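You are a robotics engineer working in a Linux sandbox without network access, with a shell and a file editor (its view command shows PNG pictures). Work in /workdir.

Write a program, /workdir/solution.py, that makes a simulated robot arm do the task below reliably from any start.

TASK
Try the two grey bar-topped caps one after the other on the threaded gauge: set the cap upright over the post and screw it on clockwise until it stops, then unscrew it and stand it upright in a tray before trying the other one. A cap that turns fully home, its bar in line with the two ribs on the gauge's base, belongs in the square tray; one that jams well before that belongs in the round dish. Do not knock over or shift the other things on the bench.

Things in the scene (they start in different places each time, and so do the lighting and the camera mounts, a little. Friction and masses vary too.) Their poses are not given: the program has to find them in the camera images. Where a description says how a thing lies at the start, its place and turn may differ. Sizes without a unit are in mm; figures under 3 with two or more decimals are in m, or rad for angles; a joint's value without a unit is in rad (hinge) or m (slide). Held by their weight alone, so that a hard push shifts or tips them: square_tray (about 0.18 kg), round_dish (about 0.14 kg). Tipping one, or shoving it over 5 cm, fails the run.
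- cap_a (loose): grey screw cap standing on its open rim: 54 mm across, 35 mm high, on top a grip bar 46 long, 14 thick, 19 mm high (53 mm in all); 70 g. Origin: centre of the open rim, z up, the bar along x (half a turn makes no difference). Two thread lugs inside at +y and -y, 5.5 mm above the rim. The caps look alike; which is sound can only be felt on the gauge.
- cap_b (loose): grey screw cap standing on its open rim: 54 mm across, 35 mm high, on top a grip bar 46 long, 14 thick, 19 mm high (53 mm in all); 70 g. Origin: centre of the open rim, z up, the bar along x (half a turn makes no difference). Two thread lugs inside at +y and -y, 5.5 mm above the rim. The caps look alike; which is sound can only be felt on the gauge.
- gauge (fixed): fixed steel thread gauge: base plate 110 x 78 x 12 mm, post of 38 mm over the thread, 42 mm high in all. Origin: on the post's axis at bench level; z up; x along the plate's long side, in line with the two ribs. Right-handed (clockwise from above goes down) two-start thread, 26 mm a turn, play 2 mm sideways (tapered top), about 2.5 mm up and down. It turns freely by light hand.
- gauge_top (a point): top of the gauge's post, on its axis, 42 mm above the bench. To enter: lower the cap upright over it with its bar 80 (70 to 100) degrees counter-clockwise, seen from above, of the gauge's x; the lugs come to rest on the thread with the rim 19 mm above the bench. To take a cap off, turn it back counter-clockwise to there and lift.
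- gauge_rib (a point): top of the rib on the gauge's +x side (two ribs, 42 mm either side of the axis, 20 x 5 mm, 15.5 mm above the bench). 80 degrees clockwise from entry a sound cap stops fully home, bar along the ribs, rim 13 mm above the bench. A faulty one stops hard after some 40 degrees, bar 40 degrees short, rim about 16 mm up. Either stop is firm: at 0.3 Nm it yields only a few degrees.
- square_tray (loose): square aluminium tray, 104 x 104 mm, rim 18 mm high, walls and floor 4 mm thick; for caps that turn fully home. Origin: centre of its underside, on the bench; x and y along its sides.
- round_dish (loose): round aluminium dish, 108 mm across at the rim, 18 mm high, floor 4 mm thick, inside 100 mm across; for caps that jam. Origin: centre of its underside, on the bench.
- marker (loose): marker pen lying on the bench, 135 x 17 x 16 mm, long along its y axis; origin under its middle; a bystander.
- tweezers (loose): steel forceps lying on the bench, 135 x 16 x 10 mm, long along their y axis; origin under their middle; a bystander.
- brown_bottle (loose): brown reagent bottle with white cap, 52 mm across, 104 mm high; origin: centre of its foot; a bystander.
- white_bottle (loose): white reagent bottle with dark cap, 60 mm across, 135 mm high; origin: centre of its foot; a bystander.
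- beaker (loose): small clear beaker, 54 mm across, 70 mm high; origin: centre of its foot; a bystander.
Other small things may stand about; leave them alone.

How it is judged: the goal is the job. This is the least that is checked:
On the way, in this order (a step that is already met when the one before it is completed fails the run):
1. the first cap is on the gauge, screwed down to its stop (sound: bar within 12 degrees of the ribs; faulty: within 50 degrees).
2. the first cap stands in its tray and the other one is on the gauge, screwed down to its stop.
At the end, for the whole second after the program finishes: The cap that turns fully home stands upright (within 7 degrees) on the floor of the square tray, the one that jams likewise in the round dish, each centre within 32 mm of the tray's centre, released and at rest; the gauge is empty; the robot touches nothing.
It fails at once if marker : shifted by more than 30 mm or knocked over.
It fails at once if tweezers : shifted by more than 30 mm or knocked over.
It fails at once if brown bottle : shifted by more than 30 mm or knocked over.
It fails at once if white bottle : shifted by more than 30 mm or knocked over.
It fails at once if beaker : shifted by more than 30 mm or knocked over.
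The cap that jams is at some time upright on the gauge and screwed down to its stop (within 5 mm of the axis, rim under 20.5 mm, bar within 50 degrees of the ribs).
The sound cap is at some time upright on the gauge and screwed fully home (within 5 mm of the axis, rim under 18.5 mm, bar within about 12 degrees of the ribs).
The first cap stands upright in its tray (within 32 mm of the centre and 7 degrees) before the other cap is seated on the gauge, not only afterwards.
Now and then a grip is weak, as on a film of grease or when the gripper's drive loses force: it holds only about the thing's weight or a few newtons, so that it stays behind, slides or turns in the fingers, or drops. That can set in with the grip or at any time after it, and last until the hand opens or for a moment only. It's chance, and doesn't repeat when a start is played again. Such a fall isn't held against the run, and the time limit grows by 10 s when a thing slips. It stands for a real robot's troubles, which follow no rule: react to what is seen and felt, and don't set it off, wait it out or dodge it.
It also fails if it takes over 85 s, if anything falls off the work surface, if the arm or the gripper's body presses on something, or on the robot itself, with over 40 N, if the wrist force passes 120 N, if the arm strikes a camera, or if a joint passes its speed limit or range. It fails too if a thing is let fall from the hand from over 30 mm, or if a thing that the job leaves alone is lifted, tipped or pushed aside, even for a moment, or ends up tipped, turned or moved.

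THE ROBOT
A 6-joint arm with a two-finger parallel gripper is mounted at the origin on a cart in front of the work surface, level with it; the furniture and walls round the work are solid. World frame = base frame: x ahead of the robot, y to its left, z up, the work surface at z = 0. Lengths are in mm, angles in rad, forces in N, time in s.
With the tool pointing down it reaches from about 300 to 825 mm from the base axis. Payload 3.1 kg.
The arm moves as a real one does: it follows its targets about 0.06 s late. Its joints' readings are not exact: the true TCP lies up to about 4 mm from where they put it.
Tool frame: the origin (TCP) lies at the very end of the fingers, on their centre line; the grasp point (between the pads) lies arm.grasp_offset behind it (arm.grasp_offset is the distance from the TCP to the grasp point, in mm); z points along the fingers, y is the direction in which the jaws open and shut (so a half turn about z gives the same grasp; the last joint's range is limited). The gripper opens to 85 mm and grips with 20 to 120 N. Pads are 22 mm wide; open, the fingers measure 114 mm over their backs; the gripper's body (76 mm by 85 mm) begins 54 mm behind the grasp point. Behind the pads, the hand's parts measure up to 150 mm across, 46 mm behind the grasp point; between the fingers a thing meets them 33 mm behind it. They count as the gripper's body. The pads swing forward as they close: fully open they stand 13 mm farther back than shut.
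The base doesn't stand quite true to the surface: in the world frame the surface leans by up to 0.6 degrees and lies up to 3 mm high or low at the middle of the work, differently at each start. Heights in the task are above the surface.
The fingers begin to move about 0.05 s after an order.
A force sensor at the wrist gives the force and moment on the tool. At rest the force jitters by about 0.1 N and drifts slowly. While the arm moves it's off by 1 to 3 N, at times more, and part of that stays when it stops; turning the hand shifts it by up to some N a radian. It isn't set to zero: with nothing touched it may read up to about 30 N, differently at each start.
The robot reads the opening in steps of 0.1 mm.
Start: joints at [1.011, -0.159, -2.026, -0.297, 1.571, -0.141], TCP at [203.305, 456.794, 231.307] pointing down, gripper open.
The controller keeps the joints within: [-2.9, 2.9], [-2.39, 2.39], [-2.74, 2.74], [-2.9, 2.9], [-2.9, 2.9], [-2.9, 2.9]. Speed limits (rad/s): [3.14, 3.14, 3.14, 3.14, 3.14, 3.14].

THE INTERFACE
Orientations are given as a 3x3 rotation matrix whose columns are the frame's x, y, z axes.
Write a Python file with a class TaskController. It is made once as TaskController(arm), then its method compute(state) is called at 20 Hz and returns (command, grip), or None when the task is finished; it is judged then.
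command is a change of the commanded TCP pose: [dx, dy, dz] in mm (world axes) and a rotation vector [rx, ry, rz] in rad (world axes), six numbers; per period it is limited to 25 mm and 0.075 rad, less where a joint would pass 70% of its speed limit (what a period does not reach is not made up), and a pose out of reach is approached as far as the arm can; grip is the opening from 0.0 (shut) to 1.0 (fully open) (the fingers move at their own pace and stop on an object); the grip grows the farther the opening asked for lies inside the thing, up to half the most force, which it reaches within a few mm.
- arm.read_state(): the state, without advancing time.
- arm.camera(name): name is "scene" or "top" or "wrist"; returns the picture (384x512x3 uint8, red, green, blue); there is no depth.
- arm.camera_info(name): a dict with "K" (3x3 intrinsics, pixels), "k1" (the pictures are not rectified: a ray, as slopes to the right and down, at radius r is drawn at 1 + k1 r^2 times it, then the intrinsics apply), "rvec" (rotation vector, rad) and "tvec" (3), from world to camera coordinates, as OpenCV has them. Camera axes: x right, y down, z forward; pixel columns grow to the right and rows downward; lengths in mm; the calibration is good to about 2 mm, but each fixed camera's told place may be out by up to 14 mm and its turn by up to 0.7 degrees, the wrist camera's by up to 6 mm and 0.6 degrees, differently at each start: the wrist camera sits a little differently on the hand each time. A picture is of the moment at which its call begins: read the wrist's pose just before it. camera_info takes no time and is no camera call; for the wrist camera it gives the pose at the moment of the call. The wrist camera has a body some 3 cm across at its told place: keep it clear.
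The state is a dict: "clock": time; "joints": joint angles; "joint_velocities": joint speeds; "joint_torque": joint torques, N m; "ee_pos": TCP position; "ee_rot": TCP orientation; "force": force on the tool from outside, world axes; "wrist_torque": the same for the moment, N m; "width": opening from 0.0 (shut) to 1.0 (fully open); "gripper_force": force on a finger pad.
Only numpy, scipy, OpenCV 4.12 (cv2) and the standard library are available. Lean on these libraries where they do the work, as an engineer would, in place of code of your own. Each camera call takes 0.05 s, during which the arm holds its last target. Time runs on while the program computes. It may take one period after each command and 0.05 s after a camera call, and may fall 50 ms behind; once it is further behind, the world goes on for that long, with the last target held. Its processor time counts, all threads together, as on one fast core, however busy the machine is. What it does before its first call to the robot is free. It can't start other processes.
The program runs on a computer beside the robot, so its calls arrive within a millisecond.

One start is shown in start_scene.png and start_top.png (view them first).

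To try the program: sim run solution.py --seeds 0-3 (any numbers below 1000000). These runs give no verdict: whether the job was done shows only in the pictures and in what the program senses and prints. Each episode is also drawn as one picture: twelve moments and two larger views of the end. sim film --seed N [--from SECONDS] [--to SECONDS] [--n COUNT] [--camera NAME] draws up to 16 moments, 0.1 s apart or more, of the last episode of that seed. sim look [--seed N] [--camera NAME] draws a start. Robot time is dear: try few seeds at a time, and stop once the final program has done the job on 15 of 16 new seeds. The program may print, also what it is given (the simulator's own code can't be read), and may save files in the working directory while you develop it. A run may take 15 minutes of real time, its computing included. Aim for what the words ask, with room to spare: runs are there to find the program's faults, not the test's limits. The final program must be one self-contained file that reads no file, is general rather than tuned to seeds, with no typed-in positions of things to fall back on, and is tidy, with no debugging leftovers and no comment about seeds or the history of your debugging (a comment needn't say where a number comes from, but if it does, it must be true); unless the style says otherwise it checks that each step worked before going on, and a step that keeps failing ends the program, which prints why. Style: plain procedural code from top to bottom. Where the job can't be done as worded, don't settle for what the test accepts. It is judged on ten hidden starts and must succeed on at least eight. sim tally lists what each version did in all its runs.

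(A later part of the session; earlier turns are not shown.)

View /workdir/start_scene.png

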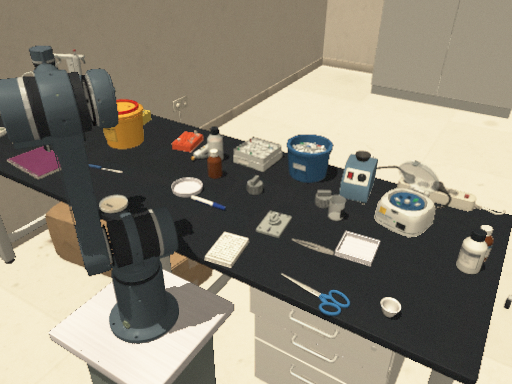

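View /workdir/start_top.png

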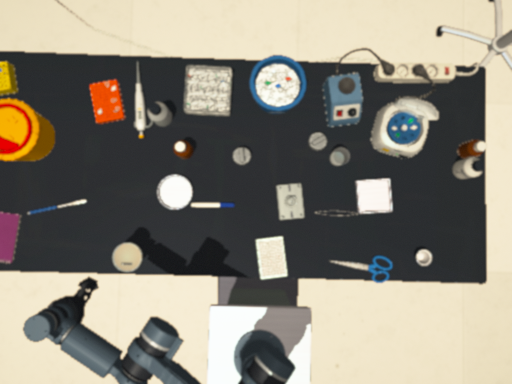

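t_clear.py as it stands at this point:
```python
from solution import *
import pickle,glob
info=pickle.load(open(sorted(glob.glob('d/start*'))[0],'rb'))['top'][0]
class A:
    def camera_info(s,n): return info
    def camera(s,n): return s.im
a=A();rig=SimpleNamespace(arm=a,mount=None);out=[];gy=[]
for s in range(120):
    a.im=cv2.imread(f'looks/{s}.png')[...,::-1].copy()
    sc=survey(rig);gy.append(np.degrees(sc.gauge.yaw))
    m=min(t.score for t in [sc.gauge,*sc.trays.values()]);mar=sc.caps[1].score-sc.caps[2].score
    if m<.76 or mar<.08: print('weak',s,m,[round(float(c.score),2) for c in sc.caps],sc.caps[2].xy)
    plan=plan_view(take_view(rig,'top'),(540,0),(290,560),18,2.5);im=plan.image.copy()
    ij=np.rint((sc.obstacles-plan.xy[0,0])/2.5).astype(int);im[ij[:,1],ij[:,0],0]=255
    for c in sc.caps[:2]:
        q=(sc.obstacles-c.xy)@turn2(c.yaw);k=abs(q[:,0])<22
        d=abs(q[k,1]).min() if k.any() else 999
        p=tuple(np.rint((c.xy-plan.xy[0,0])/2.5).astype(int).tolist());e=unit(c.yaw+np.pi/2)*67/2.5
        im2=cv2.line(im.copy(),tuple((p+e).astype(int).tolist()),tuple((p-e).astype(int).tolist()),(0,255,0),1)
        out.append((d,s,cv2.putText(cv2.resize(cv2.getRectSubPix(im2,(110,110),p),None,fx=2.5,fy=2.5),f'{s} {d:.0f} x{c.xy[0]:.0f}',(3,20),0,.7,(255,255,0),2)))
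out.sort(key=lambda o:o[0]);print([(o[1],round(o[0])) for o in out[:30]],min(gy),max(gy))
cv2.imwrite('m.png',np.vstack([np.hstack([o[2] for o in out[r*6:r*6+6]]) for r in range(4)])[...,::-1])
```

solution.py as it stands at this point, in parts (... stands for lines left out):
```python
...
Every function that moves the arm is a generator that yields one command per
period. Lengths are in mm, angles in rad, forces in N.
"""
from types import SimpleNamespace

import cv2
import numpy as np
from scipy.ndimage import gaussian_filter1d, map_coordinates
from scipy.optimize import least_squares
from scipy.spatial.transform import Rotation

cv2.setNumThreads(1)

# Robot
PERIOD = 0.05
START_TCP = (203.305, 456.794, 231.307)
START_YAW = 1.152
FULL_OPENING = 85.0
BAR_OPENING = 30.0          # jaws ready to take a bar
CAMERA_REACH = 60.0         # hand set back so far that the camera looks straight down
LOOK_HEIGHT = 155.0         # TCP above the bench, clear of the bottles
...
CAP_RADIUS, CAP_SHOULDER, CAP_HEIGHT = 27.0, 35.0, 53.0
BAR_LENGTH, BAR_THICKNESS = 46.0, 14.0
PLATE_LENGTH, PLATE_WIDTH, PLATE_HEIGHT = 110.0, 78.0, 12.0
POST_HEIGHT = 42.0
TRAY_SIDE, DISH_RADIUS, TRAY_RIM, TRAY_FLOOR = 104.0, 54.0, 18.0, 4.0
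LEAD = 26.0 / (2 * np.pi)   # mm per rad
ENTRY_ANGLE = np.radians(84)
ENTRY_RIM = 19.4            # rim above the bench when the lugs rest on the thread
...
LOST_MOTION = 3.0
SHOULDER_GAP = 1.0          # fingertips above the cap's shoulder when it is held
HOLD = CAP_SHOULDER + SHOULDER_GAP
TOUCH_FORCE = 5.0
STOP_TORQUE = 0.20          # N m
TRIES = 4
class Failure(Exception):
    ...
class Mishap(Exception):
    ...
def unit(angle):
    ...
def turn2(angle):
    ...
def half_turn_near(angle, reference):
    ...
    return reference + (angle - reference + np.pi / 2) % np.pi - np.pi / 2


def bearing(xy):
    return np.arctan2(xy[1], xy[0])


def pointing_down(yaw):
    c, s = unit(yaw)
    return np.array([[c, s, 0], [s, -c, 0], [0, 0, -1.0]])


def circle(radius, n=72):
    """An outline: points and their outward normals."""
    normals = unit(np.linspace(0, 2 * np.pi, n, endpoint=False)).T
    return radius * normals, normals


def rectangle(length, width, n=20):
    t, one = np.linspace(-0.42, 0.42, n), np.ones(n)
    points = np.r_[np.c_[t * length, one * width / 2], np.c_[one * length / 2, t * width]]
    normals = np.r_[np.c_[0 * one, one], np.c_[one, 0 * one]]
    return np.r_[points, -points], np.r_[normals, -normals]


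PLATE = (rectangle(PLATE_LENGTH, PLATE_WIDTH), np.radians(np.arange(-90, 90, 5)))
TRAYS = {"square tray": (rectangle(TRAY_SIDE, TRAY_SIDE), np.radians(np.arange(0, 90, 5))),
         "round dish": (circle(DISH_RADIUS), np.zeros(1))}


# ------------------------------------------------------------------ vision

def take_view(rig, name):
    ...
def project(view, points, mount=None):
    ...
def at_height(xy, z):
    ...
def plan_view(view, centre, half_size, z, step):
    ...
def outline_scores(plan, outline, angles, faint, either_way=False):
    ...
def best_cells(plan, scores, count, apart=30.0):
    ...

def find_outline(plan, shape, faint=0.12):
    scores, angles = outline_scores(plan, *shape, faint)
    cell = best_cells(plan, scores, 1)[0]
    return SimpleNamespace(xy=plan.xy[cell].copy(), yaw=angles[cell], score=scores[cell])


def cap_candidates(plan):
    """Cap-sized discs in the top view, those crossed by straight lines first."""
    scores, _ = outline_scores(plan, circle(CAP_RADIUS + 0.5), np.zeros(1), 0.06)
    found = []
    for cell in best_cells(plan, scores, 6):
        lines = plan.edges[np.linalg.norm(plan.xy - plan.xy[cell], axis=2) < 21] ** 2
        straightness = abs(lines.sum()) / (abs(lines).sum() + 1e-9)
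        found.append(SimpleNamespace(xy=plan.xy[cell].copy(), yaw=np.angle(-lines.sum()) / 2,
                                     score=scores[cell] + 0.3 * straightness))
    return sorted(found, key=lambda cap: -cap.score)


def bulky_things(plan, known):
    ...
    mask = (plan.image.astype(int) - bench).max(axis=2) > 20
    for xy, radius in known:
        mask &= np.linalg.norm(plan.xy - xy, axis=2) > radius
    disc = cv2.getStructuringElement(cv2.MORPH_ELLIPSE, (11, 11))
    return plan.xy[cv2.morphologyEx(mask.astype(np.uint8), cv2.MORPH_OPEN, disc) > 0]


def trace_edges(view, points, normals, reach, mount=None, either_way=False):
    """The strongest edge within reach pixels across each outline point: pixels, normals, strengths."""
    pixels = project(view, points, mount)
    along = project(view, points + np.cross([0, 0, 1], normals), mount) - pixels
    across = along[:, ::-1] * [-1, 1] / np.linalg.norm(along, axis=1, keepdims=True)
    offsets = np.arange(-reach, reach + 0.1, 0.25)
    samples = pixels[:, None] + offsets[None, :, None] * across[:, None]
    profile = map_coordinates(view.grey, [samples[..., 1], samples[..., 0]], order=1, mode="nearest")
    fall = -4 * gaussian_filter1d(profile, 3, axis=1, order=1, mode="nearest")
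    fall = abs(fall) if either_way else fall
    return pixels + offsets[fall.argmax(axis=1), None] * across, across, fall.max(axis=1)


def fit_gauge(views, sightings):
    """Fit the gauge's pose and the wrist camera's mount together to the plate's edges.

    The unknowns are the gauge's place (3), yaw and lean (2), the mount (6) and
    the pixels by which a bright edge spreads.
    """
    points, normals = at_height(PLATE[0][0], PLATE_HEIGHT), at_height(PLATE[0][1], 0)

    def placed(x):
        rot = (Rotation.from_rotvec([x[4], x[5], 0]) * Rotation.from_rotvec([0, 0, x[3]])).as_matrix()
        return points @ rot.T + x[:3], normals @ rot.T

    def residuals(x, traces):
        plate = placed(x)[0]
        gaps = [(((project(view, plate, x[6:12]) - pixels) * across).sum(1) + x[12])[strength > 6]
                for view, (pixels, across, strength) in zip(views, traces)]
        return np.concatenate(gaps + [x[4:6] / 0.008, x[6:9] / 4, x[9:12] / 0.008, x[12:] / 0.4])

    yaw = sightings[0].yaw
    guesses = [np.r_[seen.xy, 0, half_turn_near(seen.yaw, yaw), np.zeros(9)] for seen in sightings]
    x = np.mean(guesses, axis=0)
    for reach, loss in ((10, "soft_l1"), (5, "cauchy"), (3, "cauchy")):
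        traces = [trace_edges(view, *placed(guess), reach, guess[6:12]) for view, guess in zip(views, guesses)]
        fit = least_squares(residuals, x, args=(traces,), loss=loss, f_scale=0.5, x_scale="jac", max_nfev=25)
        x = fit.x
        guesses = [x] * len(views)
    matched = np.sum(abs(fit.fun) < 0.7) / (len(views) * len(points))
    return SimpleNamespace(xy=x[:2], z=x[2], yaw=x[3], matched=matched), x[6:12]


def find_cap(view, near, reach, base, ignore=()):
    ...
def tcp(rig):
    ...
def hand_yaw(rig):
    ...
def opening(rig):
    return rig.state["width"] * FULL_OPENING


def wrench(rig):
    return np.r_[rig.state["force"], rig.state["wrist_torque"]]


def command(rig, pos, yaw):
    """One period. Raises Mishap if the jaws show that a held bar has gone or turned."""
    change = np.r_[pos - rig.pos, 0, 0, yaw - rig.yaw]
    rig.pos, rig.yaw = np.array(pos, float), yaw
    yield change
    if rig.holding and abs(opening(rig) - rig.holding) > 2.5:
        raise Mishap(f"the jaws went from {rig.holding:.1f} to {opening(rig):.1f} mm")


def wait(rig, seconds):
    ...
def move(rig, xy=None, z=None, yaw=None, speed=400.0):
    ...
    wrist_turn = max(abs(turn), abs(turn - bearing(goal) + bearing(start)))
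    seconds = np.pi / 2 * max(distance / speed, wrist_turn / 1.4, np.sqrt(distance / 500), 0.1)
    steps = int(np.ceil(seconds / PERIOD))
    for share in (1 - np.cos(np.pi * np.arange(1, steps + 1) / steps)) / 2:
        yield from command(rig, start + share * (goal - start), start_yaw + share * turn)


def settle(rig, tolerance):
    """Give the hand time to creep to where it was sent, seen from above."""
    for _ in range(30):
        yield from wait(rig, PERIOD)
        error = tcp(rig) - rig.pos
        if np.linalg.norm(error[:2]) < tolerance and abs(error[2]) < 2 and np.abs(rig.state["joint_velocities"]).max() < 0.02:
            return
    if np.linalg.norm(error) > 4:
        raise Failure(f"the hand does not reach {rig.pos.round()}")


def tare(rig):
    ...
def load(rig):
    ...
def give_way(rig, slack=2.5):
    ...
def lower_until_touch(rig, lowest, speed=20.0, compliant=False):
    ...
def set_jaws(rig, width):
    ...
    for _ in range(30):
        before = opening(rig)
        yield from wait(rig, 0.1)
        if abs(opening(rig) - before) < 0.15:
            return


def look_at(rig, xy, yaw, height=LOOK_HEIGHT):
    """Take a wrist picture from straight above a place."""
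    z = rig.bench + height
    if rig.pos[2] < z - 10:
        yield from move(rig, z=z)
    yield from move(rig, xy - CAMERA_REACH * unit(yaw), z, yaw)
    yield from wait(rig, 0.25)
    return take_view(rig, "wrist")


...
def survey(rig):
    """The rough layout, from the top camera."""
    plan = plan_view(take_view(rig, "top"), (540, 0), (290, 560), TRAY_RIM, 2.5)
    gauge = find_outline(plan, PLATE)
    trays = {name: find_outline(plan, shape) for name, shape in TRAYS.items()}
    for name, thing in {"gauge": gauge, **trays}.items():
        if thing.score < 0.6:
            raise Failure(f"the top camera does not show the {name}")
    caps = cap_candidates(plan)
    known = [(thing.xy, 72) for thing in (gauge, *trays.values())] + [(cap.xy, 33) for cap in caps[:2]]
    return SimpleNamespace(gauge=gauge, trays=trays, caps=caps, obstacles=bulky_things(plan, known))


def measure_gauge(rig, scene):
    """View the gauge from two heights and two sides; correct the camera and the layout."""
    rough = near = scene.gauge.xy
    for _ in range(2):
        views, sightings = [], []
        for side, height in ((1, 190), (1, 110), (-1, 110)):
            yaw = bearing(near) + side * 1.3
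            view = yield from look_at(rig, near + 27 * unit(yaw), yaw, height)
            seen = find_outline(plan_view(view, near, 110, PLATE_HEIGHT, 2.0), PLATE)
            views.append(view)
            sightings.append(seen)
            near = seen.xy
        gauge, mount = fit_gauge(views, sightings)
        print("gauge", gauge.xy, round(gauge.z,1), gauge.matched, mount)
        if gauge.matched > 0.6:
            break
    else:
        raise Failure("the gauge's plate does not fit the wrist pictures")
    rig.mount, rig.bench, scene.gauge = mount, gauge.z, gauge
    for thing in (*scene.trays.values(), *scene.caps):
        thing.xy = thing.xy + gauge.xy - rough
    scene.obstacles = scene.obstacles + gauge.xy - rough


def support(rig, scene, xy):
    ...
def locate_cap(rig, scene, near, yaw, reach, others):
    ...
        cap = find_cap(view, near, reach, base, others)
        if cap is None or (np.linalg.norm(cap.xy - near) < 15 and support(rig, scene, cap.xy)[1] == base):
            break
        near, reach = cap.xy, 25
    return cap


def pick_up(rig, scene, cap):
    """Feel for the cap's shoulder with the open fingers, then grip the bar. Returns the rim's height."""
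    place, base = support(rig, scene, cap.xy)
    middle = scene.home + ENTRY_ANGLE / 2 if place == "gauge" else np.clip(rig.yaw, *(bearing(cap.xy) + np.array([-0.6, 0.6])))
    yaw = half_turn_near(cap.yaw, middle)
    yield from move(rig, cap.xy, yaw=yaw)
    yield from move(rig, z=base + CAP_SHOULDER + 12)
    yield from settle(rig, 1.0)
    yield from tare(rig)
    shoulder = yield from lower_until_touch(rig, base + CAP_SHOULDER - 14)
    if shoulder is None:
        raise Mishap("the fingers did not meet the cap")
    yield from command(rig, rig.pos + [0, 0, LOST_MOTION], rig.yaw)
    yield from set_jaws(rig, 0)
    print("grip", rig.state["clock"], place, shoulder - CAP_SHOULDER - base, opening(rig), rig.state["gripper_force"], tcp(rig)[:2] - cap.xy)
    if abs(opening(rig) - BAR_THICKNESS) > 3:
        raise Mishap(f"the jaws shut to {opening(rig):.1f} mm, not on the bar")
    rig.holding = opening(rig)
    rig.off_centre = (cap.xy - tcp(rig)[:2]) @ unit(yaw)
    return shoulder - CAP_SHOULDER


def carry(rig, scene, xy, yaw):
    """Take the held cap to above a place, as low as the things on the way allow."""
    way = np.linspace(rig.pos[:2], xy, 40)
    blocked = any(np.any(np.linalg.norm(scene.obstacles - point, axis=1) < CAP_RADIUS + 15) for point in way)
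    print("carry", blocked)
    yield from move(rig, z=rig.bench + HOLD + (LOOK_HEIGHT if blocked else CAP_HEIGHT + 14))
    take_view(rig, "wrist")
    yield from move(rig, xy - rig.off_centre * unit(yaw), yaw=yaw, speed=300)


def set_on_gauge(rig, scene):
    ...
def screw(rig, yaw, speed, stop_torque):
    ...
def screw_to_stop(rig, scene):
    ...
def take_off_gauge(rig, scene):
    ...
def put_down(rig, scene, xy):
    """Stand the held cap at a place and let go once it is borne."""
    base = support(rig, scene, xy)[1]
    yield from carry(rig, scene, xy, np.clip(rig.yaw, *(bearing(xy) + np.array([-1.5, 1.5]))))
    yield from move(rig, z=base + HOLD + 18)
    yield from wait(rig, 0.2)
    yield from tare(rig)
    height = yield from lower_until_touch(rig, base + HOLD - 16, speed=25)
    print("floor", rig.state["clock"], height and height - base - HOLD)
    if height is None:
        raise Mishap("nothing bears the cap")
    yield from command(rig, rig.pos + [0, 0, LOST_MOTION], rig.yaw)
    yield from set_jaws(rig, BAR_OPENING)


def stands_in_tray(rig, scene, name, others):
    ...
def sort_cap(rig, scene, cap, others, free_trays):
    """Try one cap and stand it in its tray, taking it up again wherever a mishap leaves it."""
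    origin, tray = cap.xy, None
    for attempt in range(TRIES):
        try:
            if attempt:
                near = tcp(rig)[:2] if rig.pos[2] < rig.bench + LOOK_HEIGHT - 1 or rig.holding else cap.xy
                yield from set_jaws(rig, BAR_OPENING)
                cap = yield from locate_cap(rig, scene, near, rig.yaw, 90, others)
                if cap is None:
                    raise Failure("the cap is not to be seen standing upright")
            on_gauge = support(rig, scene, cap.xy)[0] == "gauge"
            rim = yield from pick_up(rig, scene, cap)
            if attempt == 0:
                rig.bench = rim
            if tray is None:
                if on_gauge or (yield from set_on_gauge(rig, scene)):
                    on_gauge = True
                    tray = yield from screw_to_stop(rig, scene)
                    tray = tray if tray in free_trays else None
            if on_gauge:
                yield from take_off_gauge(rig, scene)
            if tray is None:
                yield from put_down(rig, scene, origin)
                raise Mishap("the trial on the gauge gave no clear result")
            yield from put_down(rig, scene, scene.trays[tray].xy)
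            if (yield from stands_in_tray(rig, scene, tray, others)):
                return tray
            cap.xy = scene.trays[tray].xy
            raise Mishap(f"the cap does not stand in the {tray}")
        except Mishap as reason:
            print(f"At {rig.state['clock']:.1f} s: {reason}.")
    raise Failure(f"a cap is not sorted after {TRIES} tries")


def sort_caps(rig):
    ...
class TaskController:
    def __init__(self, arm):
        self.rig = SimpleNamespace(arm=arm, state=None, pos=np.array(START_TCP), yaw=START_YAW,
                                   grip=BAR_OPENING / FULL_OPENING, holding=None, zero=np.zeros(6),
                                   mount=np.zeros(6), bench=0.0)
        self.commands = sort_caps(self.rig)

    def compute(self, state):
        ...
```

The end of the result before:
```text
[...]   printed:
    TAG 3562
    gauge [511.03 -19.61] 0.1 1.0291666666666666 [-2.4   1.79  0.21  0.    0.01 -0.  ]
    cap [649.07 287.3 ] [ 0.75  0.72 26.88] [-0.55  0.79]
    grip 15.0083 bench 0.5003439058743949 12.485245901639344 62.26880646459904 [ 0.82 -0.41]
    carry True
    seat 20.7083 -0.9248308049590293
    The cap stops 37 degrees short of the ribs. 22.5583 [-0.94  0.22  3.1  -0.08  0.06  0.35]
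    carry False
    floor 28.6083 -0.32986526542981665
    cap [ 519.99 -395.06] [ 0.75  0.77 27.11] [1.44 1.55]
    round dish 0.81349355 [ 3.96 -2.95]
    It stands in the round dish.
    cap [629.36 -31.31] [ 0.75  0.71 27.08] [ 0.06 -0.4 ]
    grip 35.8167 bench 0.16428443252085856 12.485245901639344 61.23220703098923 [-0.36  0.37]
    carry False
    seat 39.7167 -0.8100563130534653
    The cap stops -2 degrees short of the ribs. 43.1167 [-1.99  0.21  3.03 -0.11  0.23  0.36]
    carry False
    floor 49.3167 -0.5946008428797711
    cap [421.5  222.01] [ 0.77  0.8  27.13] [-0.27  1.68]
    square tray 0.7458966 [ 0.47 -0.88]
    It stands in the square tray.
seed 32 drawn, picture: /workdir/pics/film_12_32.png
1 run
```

```bash
cd /workdir; python3 - <<'E'
import cv2,numpy as np
a=cv2.imread('pics/film_11_19.png')[675:];b=cv2.imread('pics/film_11_20.png')[675:]
cv2.imwrite('m.png',np.vstack([a,b]))
E
sim film --seed 19 --from 9.3 --to 10.5 --n 4 --camera scene
```

View /workdir/m.png

```text
picture: /workdir/pics/part_0_19.png
```

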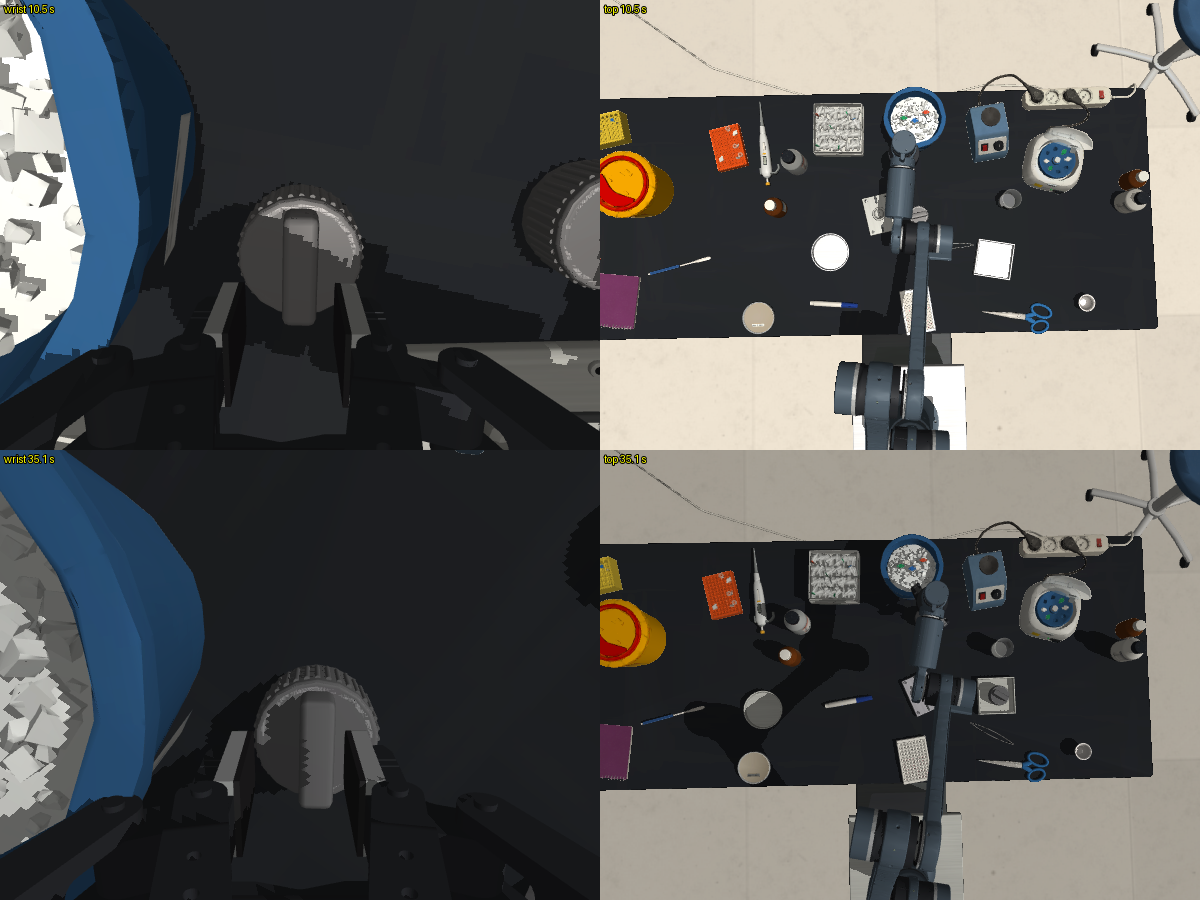

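```bash
cd /workdir; python3 - <<'E'
s=open('solution.py').read()
def sub(a,b,new):
    global s
    i=s.index(a);j=s.index(b,i);s=s[:i]+new+s[j:]
def rep(a,b):
    global s
    assert a in s,a
    s=s.replace(a,b)
sub('def pointing_down','def circle','''def hand_frame(yaw, lean=0.0):
    """The hand pointing down, its camera towards yaw, its top leaning back from there."""
    return Rotation.from_euler("ZYX", [yaw, -lean, np.pi]).as_matrix()


def hand_clearance(points, pos, yaw, lean, width):
    """The least distance from the points to the hand, or to the room it sweeps coming in along its axis."""
    x, y, z = ((points - pos) @ hand_frame(yaw, lean)).T
    blocks = ((0, 0, 14, width / 2 + 10), (20, 0, 14, width / 2 + 24), (36, 0, 20, width / 2 + 34),
              (55, 0, 20, 55 + width / 4), (72, 0, 38, 43), (122, 60, 28, 20))
    return min(np.sqrt(np.min(np.maximum(behind + z, 0) ** 2 + np.maximum(abs(x - middle) - half_x, 0) ** 2
                              + np.maximum(abs(y) - half_y, 0) ** 2, initial=ROOMY ** 2))
               for behind, middle, half_x, half_y in blocks)


def way_clearance(points, way):
    """The least distance, seen from above, from the points to a cap taken along the way."""
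    return np.min(cdist(points[:, :2], way) - CAP_RADIUS, initial=ROOMY)


''')
rep('from scipy.spatial.transform','from scipy.spatial.distance import cdist\nfrom scipy.spatial.transform')
rep('TRIES = 4','''TRIES = 4
TALLEST = 135.0
MARGIN, ROOMY = 8.0, 25.0   # clearance that will do, and beyond which more is no better
BODY_OPENING, BODY_GRIP_HEIGHT, LEAN = 72.0, 21.0, 0.35''')
sub('def cap_candidates','def trace_edges','''def raised(view, xy, z):
    """Points at height z that the top camera sees in line with points of its plan view."""
    eye = -view.rot.T @ view.shift
    return at_height(eye[:2] + (xy - eye[:2]) * (eye[2] - z) / (eye[2] - TRAY_RIM), z)


def cap_candidates(plan):
    """Cap-sized discs in the top view, those with straight lines across and no ring inside first."""
    scores, _ = outline_scores(plan, circle(CAP_RADIUS + 0.5), np.zeros(1), 0.06)
    found = []
    for cell in best_cells(plan, scores, 6):
        spokes = (plan.xy - plan.xy[cell]) @ [1, 1j]
        inside = abs(spokes) < 20
        lines = (plan.edges[inside] / np.hypot(abs(plan.edges[inside]), 0.06)) ** 2
        weight = abs(lines).sum() + 1e-9
        rings = (lines * np.exp(-2j * np.angle(spokes[inside]))).real.sum()
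        found.append(SimpleNamespace(xy=plan.xy[cell].copy(), yaw=np.angle(-lines.sum()) / 2,
                                     score=scores[cell] + 0.3 * (abs(lines.sum()) - rings) / weight))
    return sorted(found, key=lambda cap: -cap.score)


def other_things(view, plan, known):
    """Points on the outlines of all but the known things.

    One picture tells no heights, so whatever is thicker than a pen is taken to
    reach as high as the tallest bottle.
    """
    bench = np.minimum(cv2.medianBlur(plan.image, 75), np.median(plan.image, axis=(0, 1)) + 20)
    excess = plan.image - bench
    mask = ((excess.max(axis=2) > 18) | (np.ptp(excess, axis=2) > 20))
    for thing in known:
        mask &= ~thing.covers(plan.xy, 7)
    disc = cv2.getStructuringElement(cv2.MORPH_ELLIPSE, (11, 11))
    mask = binary_fill_holes(cv2.morphologyEx(mask.astype(np.uint8), cv2.MORPH_CLOSE, np.ones((5, 5))))
    bulky = cv2.dilate(cv2.morphologyEx(mask.astype(np.uint8), cv2.MORPH_OPEN, disc), disc) & mask
    low, tall = (plan.xy[(area > 0) & ~binary_erosion(area)][::2] for area in (mask, bulky))
    return np.vstack([at_height(low, TRAY_RIM)] + [raised(view, tall, z) for z in np.linspace(45, TALLEST, 4)])


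''')
rep('from scipy.ndimage import ','from scipy.ndimage import binary_erosion, binary_fill_holes, ')
rep("mask &= ~thing.covers(plan.xy, 7)","""corners = (1.13 * thing.outline @ turn2(thing.yaw).T + thing.xy - plan.xy[0, 0]) / plan.step
        cv2.fillConvexPoly(mask, cv2.convexHull(np.rint(corners).astype(np.int32)), 0)""")
rep("mask = ((excess.max(axis=2) > 18) | (np.ptp(excess, axis=2) > 20))","mask = ((excess.max(axis=2) > 18) | (np.ptp(excess, axis=2) > 20)).astype(np.uint8)")
rep("cv2.morphologyEx(mask.astype(np.uint8), cv2.MORPH_CLOSE","cv2.morphologyEx(mask, cv2.MORPH_CLOSE")
rep("corners = (1.13 * thing.outline @ turn2(thing.yaw).T + thing.xy - plan.xy[0, 0]) / plan.step","corners = (outline_of(thing, 8) - plan.xy[0, 0]) / plan.step")
rep("def rectangle(length, width, n=20):\n    t, one = np.linspace(-0.42, 0.42, n)","def rectangle(length, width, n=20):\n    t, one = np.linspace(-0.45, 0.45, n)")
rep("PLATE = (rect",'''def outline_of(thing, grown=0.0):
    points, normals = thing.outline
    return thing.xy + (points + grown * normals) @ turn2(thing.yaw).T


PLATE = (rect''')
rep("yaw=angles[cell], score=scores[cell])","yaw=angles[cell], score=scores[cell], outline=shape[0])")
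rep("yaw=np.angle(-lines.sum()) / 2,","yaw=np.angle(-lines.sum()) / 2, outline=circle(CAP_RADIUS),")
rep("yaw=x[3], matched=matched)","yaw=x[3], outline=PLATE[0], matched=matched)")
rep('plan = plan_view(take_view(rig, "top"), (540, 0)','view = take_view(rig, "top")\n    plan = plan_view(view, (540, 0)')
sub("    known = [(thing.xy, 72)","def measure_gauge",'''    obstacles = other_things(view, plan, [gauge, *trays.values(), *caps[:2]])
    for cap in caps:
        cap.xy = raised(view, cap.xy, CAP_SHOULDER)[:2]
    return SimpleNamespace(gauge=gauge, trays=trays, caps=caps, obstacles=obstacles)


''')
rep("scene.obstacles = scene.obstacles + gauge.xy - rough","scene.obstacles += np.r_[gauge.xy - rough, gauge.z]")
rep("def pick_up(",'''def plan_fetch(rig, scene, cap, others):
    """For a cap whose bar the hand has no room to grip: a yaw to grip its body at and a freer place; else None."""
    def bar_room(xy):
        pos = np.r_[xy, rig.bench + CAP_SHOULDER]
        return hand_clearance(scene.obstacles, pos, half_turn_near(cap.yaw, bearing(xy)), 0, BAR_OPENING)

    if bar_room(cap.xy) >= MARGIN:
        return None
    points = np.vstack([scene.obstacles, at_height(outline_of(scene.gauge), rig.bench + POST_HEIGHT),
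                        *(at_height(outline_of(tray), rig.bench + TRAY_RIM) for tray in scene.trays.values()),
                        *(at_height(xy + circle(CAP_RADIUS)[0], rig.bench + CAP_HEIGHT) for xy in others)])
    points = points[np.linalg.norm(points[:, :2] - cap.xy, axis=1) < 240]

    def body_room(xy, yaw):
        return hand_clearance(points, np.r_[xy, rig.bench + BODY_GRIP_HEIGHT], yaw, LEAN, BODY_OPENING)

    def room(yaw, spot):
        way = np.linspace(cap.xy, spot, 5)[1:]
        return min(way_clearance(points, way), bar_room(spot), *(body_room(xy, yaw) for xy in (cap.xy, *way[1::2])))

    yaws = sorted(bearing(cap.xy) + np.radians(np.arange(-135, 136, 15)), key=lambda yaw: -body_room(cap.xy, yaw))
    spots = [cap.xy + step for distance in (40, 60, 85) for step in circle(distance, 16)[0]]
    spots = [spot for spot in spots if bar_room(spot) >= MARGIN and way_clearance(points, [spot]) >= MARGIN]
    best = max(((yaw, spot) for yaw in yaws[:3] for spot in spots), key=lambda plan: room(*plan), default=None)
    print("fetch", bar_room(cap.xy), best and (room(*best), best))
    return best if best and room(*best) > bar_room(cap.xy) else None


def fetch(rig, cap, yaw, spot):
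    """Take a cap by its round body, the hand leaning back, and stand it on the spot."""
    rise = LOOK_HEIGHT - BODY_GRIP_HEIGHT + 5
    back = -rise * np.tan(LEAN) * unit(yaw)
    z = rig.bench + BODY_GRIP_HEIGHT
    rig.grip = BODY_OPENING / FULL_OPENING
    yield from move(rig, cap.xy + back, z + rise, yaw, LEAN)
    yield from move(rig, cap.xy, z, speed=250)
    yield from settle(rig, 2.0)
    try:
        yield from grip(rig, 2 * CAP_RADIUS)
        yield from move(rig, z=z + 10)
        yield from move(rig, spot)
        yield from tare(rig)
        yield from lower_until_touch(rig, z - 8)
    except Mishap as reason:
        print(f"At {rig.state['clock']:.1f} s: {reason}.")
    spot = tcp(rig)[:2]
    yield from set_jaws(rig, BODY_OPENING)
    yield from move(rig, rig.pos[:2] + back, z + rise)
    rig.grip = BAR_OPENING / FULL_OPENING
    return spot


def pick_up(''')
sub('    yield from set_jaws(rig, 0)\n','    rig.off_centre =','''    yield from grip(rig, BAR_THICKNESS)
    print("grip", rig.state["clock"], place, shoulder - CAP_SHOULDER - base, opening(rig), rig.state["gripper_force"], tcp(rig)[:2] - cap.xy)
''')
rep('def look_at(','''def grip(rig, thickness):
    yield from set_jaws(rig, 0)
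    if abs(opening(rig) - thickness) > 3.5:
        raise Mishap(f"the jaws shut to {opening(rig):.1f} mm instead of {thickness:.0f}")
    rig.holding = opening(rig)


def look_at(''')
sub("def command(","def wait",'''def command(rig, pos, yaw, lean=None):
    """One period. Raises Mishap if the jaws show that a held cap has gone or turned."""
    lean = rig.lean if lean is None else lean
    turn = Rotation.from_matrix(hand_frame(yaw, lean) @ hand_frame(rig.yaw, rig.lean).T).as_rotvec()
    change = np.r_[pos - rig.pos, turn]
    rig.pos, rig.yaw, rig.lean = np.array(pos, float), yaw, lean
    yield change
    if rig.holding and abs(opening(rig) - rig.holding) > 2.5:
        raise Mishap(f"the jaws went from {rig.holding:.1f} to {opening(rig):.1f} mm")


''')
sub("def move(","def settle",'''def move(rig, xy=None, z=None, yaw=None, lean=None, speed=400.0):
    """A smooth straight move with at most the given speed."""
    start = np.r_[rig.pos, rig.yaw, rig.lean]
    goal = start.copy()
    for part, value in ((slice(0, 2), xy), (2, z), (3, yaw), (4, lean)):
        if value is not None:
            goal[part] = value
    way = goal - start
    distance = np.linalg.norm(way[:3])
    turn = np.hypot(max(abs(way[3]), abs(way[3] - bearing(goal) + bearing(start))), 2 * way[4])
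    seconds = np.pi / 2 * max(distance / speed, turn / 1.4, np.sqrt(distance / 500), 0.1)
    steps = int(np.ceil(seconds / PERIOD))
    for share in (1 - np.cos(np.pi * np.arange(1, steps + 1) / steps)) / 2:
        pose = start + share * way
        yield from command(rig, pose[:3], *pose[3:])


''')
rep("xy - CAMERA_REACH * unit(yaw), z, yaw)","xy - CAMERA_REACH * unit(yaw), z, yaw, 0.0)")
rep("yaw=START_YAW,","yaw=START_YAW, lean=0.0,")
sub("    way = np.linspace(rig.pos[:2], xy, 40)",'    print("carry"','''    tall = scene.obstacles[scene.obstacles[:, 2] > rig.bench + CAP_HEIGHT]
    way = np.linspace(rig.pos[:2], xy, 40)
    blocked = way_clearance(tall, way) < np.clip(way_clearance(tall, way[[0, -1]]) - 2, 0, 2 * MARGIN)
''')
rep('''    yield from carry(rig, scene, xy, np.clip(rig.yaw, *(bearing(xy) + np.array([-1.5, 1.5]))))
''','''    yaws = sorted(bearing(xy) + np.radians(np.arange(-90, 91, 10)), key=lambda yaw: abs(yaw - rig.yaw))
    yaw = max(yaws, key=lambda yaw: hand_clearance(scene.obstacles, np.r_[xy, base + HOLD], yaw, 0, BAR_OPENING))
    yield from carry(rig, scene, xy, yaw)
''')
rep('''            on_gauge = support(''','''            way_out = support(rig, scene, cap.xy)[0] == "bench" and plan_fetch(rig, scene, cap, others)
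            if way_out:
                near = yield from fetch(rig, cap, *way_out)
                cap = yield from locate_cap(rig, scene, near, half_turn_near(cap.yaw, bearing(near)), 40, others)
                origin = cap.xy
            on_gauge = support(''')
open('solution.py','w').write(s)
E
cat > t_clear.py <<'E'
from solution import *
import solution,pickle,glob,time
np.set_printoptions(precision=1,suppress=True)
info=pickle.load(open(sorted(glob.glob('d/start*'))[0],'rb'))['top'][0]
class A:
    def camera_info(s,n): return info
    def camera(s,n): return s.im
a=A();rig=SimpleNamespace(arm=a,mount=None,bench=0);out=[];nb=0
for s in range(120):
    a.im=cv2.imread(f'looks/{s}.png')[...,::-1].copy()
    sc=survey(rig)
    m=min(t.score for t in [sc.gauge,*sc.trays.values()]);mar=sc.caps[1].score-sc.caps[2].score
    if m<.76 or mar<.08: print('weak',s,m,[round(float(c.score),2) for c in sc.caps],sc.caps[2].xy)
    plan=plan_view(take_view(rig,'top'),(540,0),(290,560),18,1.);im=plan.image.copy()
    P=lambda p:tuple(np.rint(p[:2]-plan.xy[0,0]).astype(int).tolist())
    for p in sc.obstacles:
        if p[2] in(18,135): cv2.circle(im,P(p),1,(255,0,0) if p[2]>20 else (255,255,0),-1)
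    tall=sc.obstacles[sc.obstacles[:,2]>53]
    for t in [*sc.caps[:2],*sc.trays.values()]:
        way=np.linspace(t.xy,sc.gauge.xy,40);nb+=way_clearance(tall, way) < np.clip(way_clearance(tall, way[[0, -1]]) - 2, 0, 2 * MARGIN)
    for t in sc.trays.values():
        c=max(hand_clearance(sc.obstacles,np.r_[t.xy,40],y,0,30) for y in np.arange(0,3.2,.17))
        if c<15: print('tray',s,c)
    c=min(hand_clearance(sc.obstacles,np.r_[sc.gauge.xy,50],sc.gauge.yaw+y,0,30) for y in np.arange(0,1.5,.17))
    if c<15: print('gauge',s,c)
    for k,c in enumerate(sc.caps[:2]):
        d=hand_clearance(sc.obstacles,np.r_[c.xy,35],half_turn_near(c.yaw,bearing(c.xy)),0,30)
        if d<8:
            print(s,end=' ');t=time.time();r=plan_fetch(rig,sc,c,[sc.caps[1-k].xy]);im2=im.copy();e=unit(c.yaw+np.pi/2)*62
            cv2.line(im2,P(c.xy-e),P(c.xy+e),(0,255,0),1)
            if r: cv2.arrowedLine(im2,P(c.xy),P(c.xy+50*unit(r[0])),(0,255,255),2);cv2.circle(im2,P(r[1]),27,(255,0,255),1)
            out.append(cv2.putText(cv2.getRectSubPix(im2,(270,270),P(c.xy)),f'{s} {d:.0f} {time.time()-t:.2f}s',(3,20),0,.7,(255,255,255),2))
print(len(out),nb/480);out+=[out[0]*0]*(-len(out)%7)
cv2.imwrite('m.png',np.vstack([np.hstack(out[r:r+7]) for r in range(0,len(out),7)])[...,::-1])
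E
python3 t_clear.py
```

View /workdir/m.png

```text
1 fetch 0.0 (np.float64(25.0), (np.float64(-0.1488914005393474), array([685.1,  97.2])))
3 fetch 0.0 (np.float64(20.609258677721574), (np.float64(0.06719466310690267), array([679.3,  49.8])))
3 fetch 0.0 (np.float64(25.0), (np.float64(-1.7843131938659895), array([670.9, -85. ])))
7 fetch 0.0 (np.float64(13.32243143279769), (np.float64(1.1237043792673598), array([638.1, 222.2])))
8 fetch 0.0 (np.float64(4.882194784929069), (np.float64(0.8225546344606834), array([645.5, 195. ])))
9 fetch 0.0 (np.float64(25.0), (np.float64(-1.1382905406905282), array([649.9, 118.9])))
9 fetch 7.0651280499801175 (np.float64(25.0), (np.float64(-0.619155549295215), array([664.1, -94.6])))
10 fetch 0.0 (np.float64(14.88025948051346), (np.float64(0.437381913306516), array([669.7, 168.8])))
10 fetch 0.0 (np.float64(12.699459552628749), (np.float64(-1.971362323745647), array([627.3, -35.9])))
12 fetch 0.0 (np.float64(25.0), (np.float64(-0.7849009280899769), array([650.5, -15. ])))
15 fetch 0.0 (np.float64(25.0), (np.float64(-1.840093912520758), array([ 613.8, -128.2])))
16 fetch 1.3787187864366819 (np.float64(25.0), (np.float64(0.02528546143240701), array([674.4,  73.1])))
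18 fetch 0.0 (np.float64(9.513170365213572), (np.float64(-1.362085935556843), array([ 645.8, -121.2])))
19 fetch 0.0 (np.float64(19.30546513820329), (np.float64(-0.49212479821218247), array([684.5, -56. ])))
20 fetch 0.0 (np.float64(25.0), (np.float64(-0.30919455871601237), array([666.6, -11.3])))
22 fetch 0.0 (np.float64(22.66935063921391), (np.float64(0.9449715245616239), array([622.1, 132. ])))
weak 23 0.880994 [1.3, 1.18, 1.16, 0.88, 0.84, 0.52] [ 334.1 -449.3]
24 fetch 0.0 (np.float64(22.096324947889126), (np.float64(-1.0205093039837247), array([661. , -97.4])))
26 fetch 1.3884303870197527 (np.float64(25.0), (np.float64(-1.5675482931841405), array([ 550.5, -183.2])))
27 fetch 0.0 (np.float64(12.860265907273149), (np.float64(0.6867139040875239), array([623.2, 242. ])))
gauge 28 0.0
28 fetch 0.0 (np.float64(15.017530592426713), (np.float64(0.4939897444799144), array([ 596.1, -205.2])))
30 fetch 0.0 (np.float64(25.0), (np.float64(-1.5560149073922336), array([658.2, -79.2])))
30 fetch 2.401994480845005 (np.float64(25.0), (np.float64(-0.6252414197739962), array([599.9, 310.3])))
31 fetch 0.0 (np.float64(25.0), (np.float64(-1.5513790367031903), array([651.1, -99.9])))
31 fetch 0.0 (np.float64(16.44918187992272), (np.float64(0.6817762513651585), array([674.6, 114. ])))
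32 fetch 0.0 (np.float64(16.539930778569172), (np.float64(0.18369816469107753), array([597.8, 314.1])))
36 fetch 0.0 (np.float64(19.669845770870253), (np.float64(0.8088259181735465), array([675.5, 143.2])))
37 fetch 7.6428421918645935 (np.float64(25.0), (np.float64(-0.6407380438322632), array([652.9, -65.9])))
39 fetch 1.5382223054232824 (np.float64(22.952169383510537), (np.float64(-0.46650358637887523), array([695.3, -93.1])))
43 fetch 0.0 (np.float64(25.0), (np.float64(0.04752795282454145), array([655.8,  67.5])))
44 fetch 0.0 (np.float64(25.0), (np.float64(-0.1330984423632911), array([661.6, -73. ])))
weak 45 0.8533993 [1.31, 1.14, 1.08, 0.89, 0.85, 0.55] [ 329.2 -478.9]
47 fetch 0.0 (np.float64(25.0), (np.float64(-0.2620807435136015), array([ 615.8, -125.2])))
50 fetch 6.991918134400969 (np.float64(22.0), (np.float64(0.3825890896234473), array([662.3, 162.9])))
50 fetch 0.0 (np.float64(25.0), (np.float64(-1.625857560986192), array([ 579.5, -127. ])))
weak 52 0.8620044 [1.18, 1.14, 1.14, 0.87, 0.7, 0.55] [ 541.7 -150.4]
gauge 52 0.0
gauge 53 3.849528033444149
weak 55 0.8557628 [1.19, 1.0, 0.93, 0.65, 0.6, 0.58] [ 346.5 -469.1]
57 fetch 0.0 (np.float64(17.516180735987227), (np.float64(-1.0704987362745195), array([ 624.9, -134.5])))
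58 fetch 0.0 (np.float64(25.0), (np.float64(-1.222884368437335), array([657.1, -65.3])))
gauge 60 7.064575318061358
61 fetch 7.865401057667 (np.float64(25.0), (np.float64(-0.09408749176009198), array([669.4, -68.8])))
62 fetch 0.0 (np.float64(20.799322848272237), (np.float64(1.2076860438946093), array([577.6, 261.5])))
64 fetch 0.0 (np.float64(22.604832503003962), (np.float64(-0.41112537460445064), array([659.1, -75.1])))
66 fetch 0.0 (np.float64(17.56713460363093), (np.float64(-0.12589400451410643), array([664.1, -68.1])))
68 fetch 6.315432654511282 (np.float64(25.0), (np.float64(0.8917256006273657), array([587.5, 209.2])))
68 fetch 7.61958289428019 (np.float64(25.0), (np.float64(-2.084273704412602), array([ 565. , -109.7])))
gauge 69 3.7824992577485688
69 fetch 6.422235243800831 (np.float64(15.090446910967577), (np.float64(-0.2897190768729973), array([ 614.7, -222.7])))
70 fetch 0.0 (np.float64(25.0), (np.float64(0.6619012252330465), array([630.2, 242. ])))
70 fetch 0.0 (np.float64(25.0), (np.float64(-1.2600195322027723), array([615.8, -48.1])))
72 fetch 2.648106538594085 (np.float64(25.0), (np.float64(-1.51089930319196), array([622.7, -93.6])))
73 fetch 0.0 (np.float64(22.67636309841703), (np.float64(0.11406894690262594), array([682.1,   3.3])))
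73 fetch 0.0 (np.float64(0.0), (np.float64(-2.670527542992034), array([ 644.7, -161.6])))
gauge 75 10.746467150968856
78 fetch 5.440754607777938 (np.float64(25.0), (np.float64(-1.0066060587348988), array([649.3,  55.8])))
78 fetch 0.0 (np.float64(8.325415647695145), (np.float64(-0.05819290315641934), array([548. , 317.7])))
79 fetch 0.3908850981928751 (np.float64(25.0), (np.float64(-1.5332890253254934), array([ 631.1, -103.5])))
80 fetch 4.764120176839775 (np.float64(0.0), (np.float64(-2.655540759229958), array([ 640. , -165.3])))
80 fetch 2.0380581064112775 (np.float64(25.0), (np.float64(-0.12558336008309148), array([647.4,  94.2])))
83 fetch 0.0 (np.float64(11.046484066362325), (np.float64(1.1317374514355656), array([649.9, 207.4])))
87 fetch 0.0 (np.float64(3.246347597982343), (np.float64(-0.8083553330903979), array([ 640.1, -157.3])))
weak 90 0.7618947 [1.2, 1.07, 1.02, 0.85, 0.7, 0.57] [ 329.2 -461.6]
95 fetch 0.0 (np.float64(17.44869667911485), (np.float64(-1.0094458786685658), array([659.8, -79.2])))
weak 102 0.8443845 [1.22, 0.99, 0.96, 0.83, 0.75, 0.55] [ 358.8 -503.6]
103 fetch 0.0 (np.float64(23.512244866661486), (np.float64(-0.665888757793214), array([650.5, -83.2])))
105 fetch 0.0 (np.float64(19.41477403122599), (np.float64(1.2441029728685769), array([619. , 238.9])))
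105 fetch 4.697197359624323 (np.float64(25.0), (np.float64(0.4381515290859762), array([684.5,  17.1])))
108 fetch 5.284098005934609 (np.float64(20.713800857644895), (np.float64(0.25569654413486265), array([682.6, 172.8])))
109 fetch 0.0 (np.float64(11.060356623141642), (np.float64(-0.6852394607625927), array([ 657.9, -128.6])))
weak 110 0.8744173 [1.36, 1.18, 1.18, 0.85, 0.77, 0.52] [539.2  74.5]
113 fetch 0.26032422191004656 (np.float64(25.0), (np.float64(-1.3043506276663868), array([ 628.1, -125.2])))
115 fetch 0.0 (np.float64(12.914396667496023), (np.float64(-1.078889895838366), array([ 637.5, -160.3])))
119 fetch 0.0 (np.float64(23.014790698502644), (np.float64(-0.16825022758997754), array([654.5,   6.9])))
63 0.029166666666666667
```

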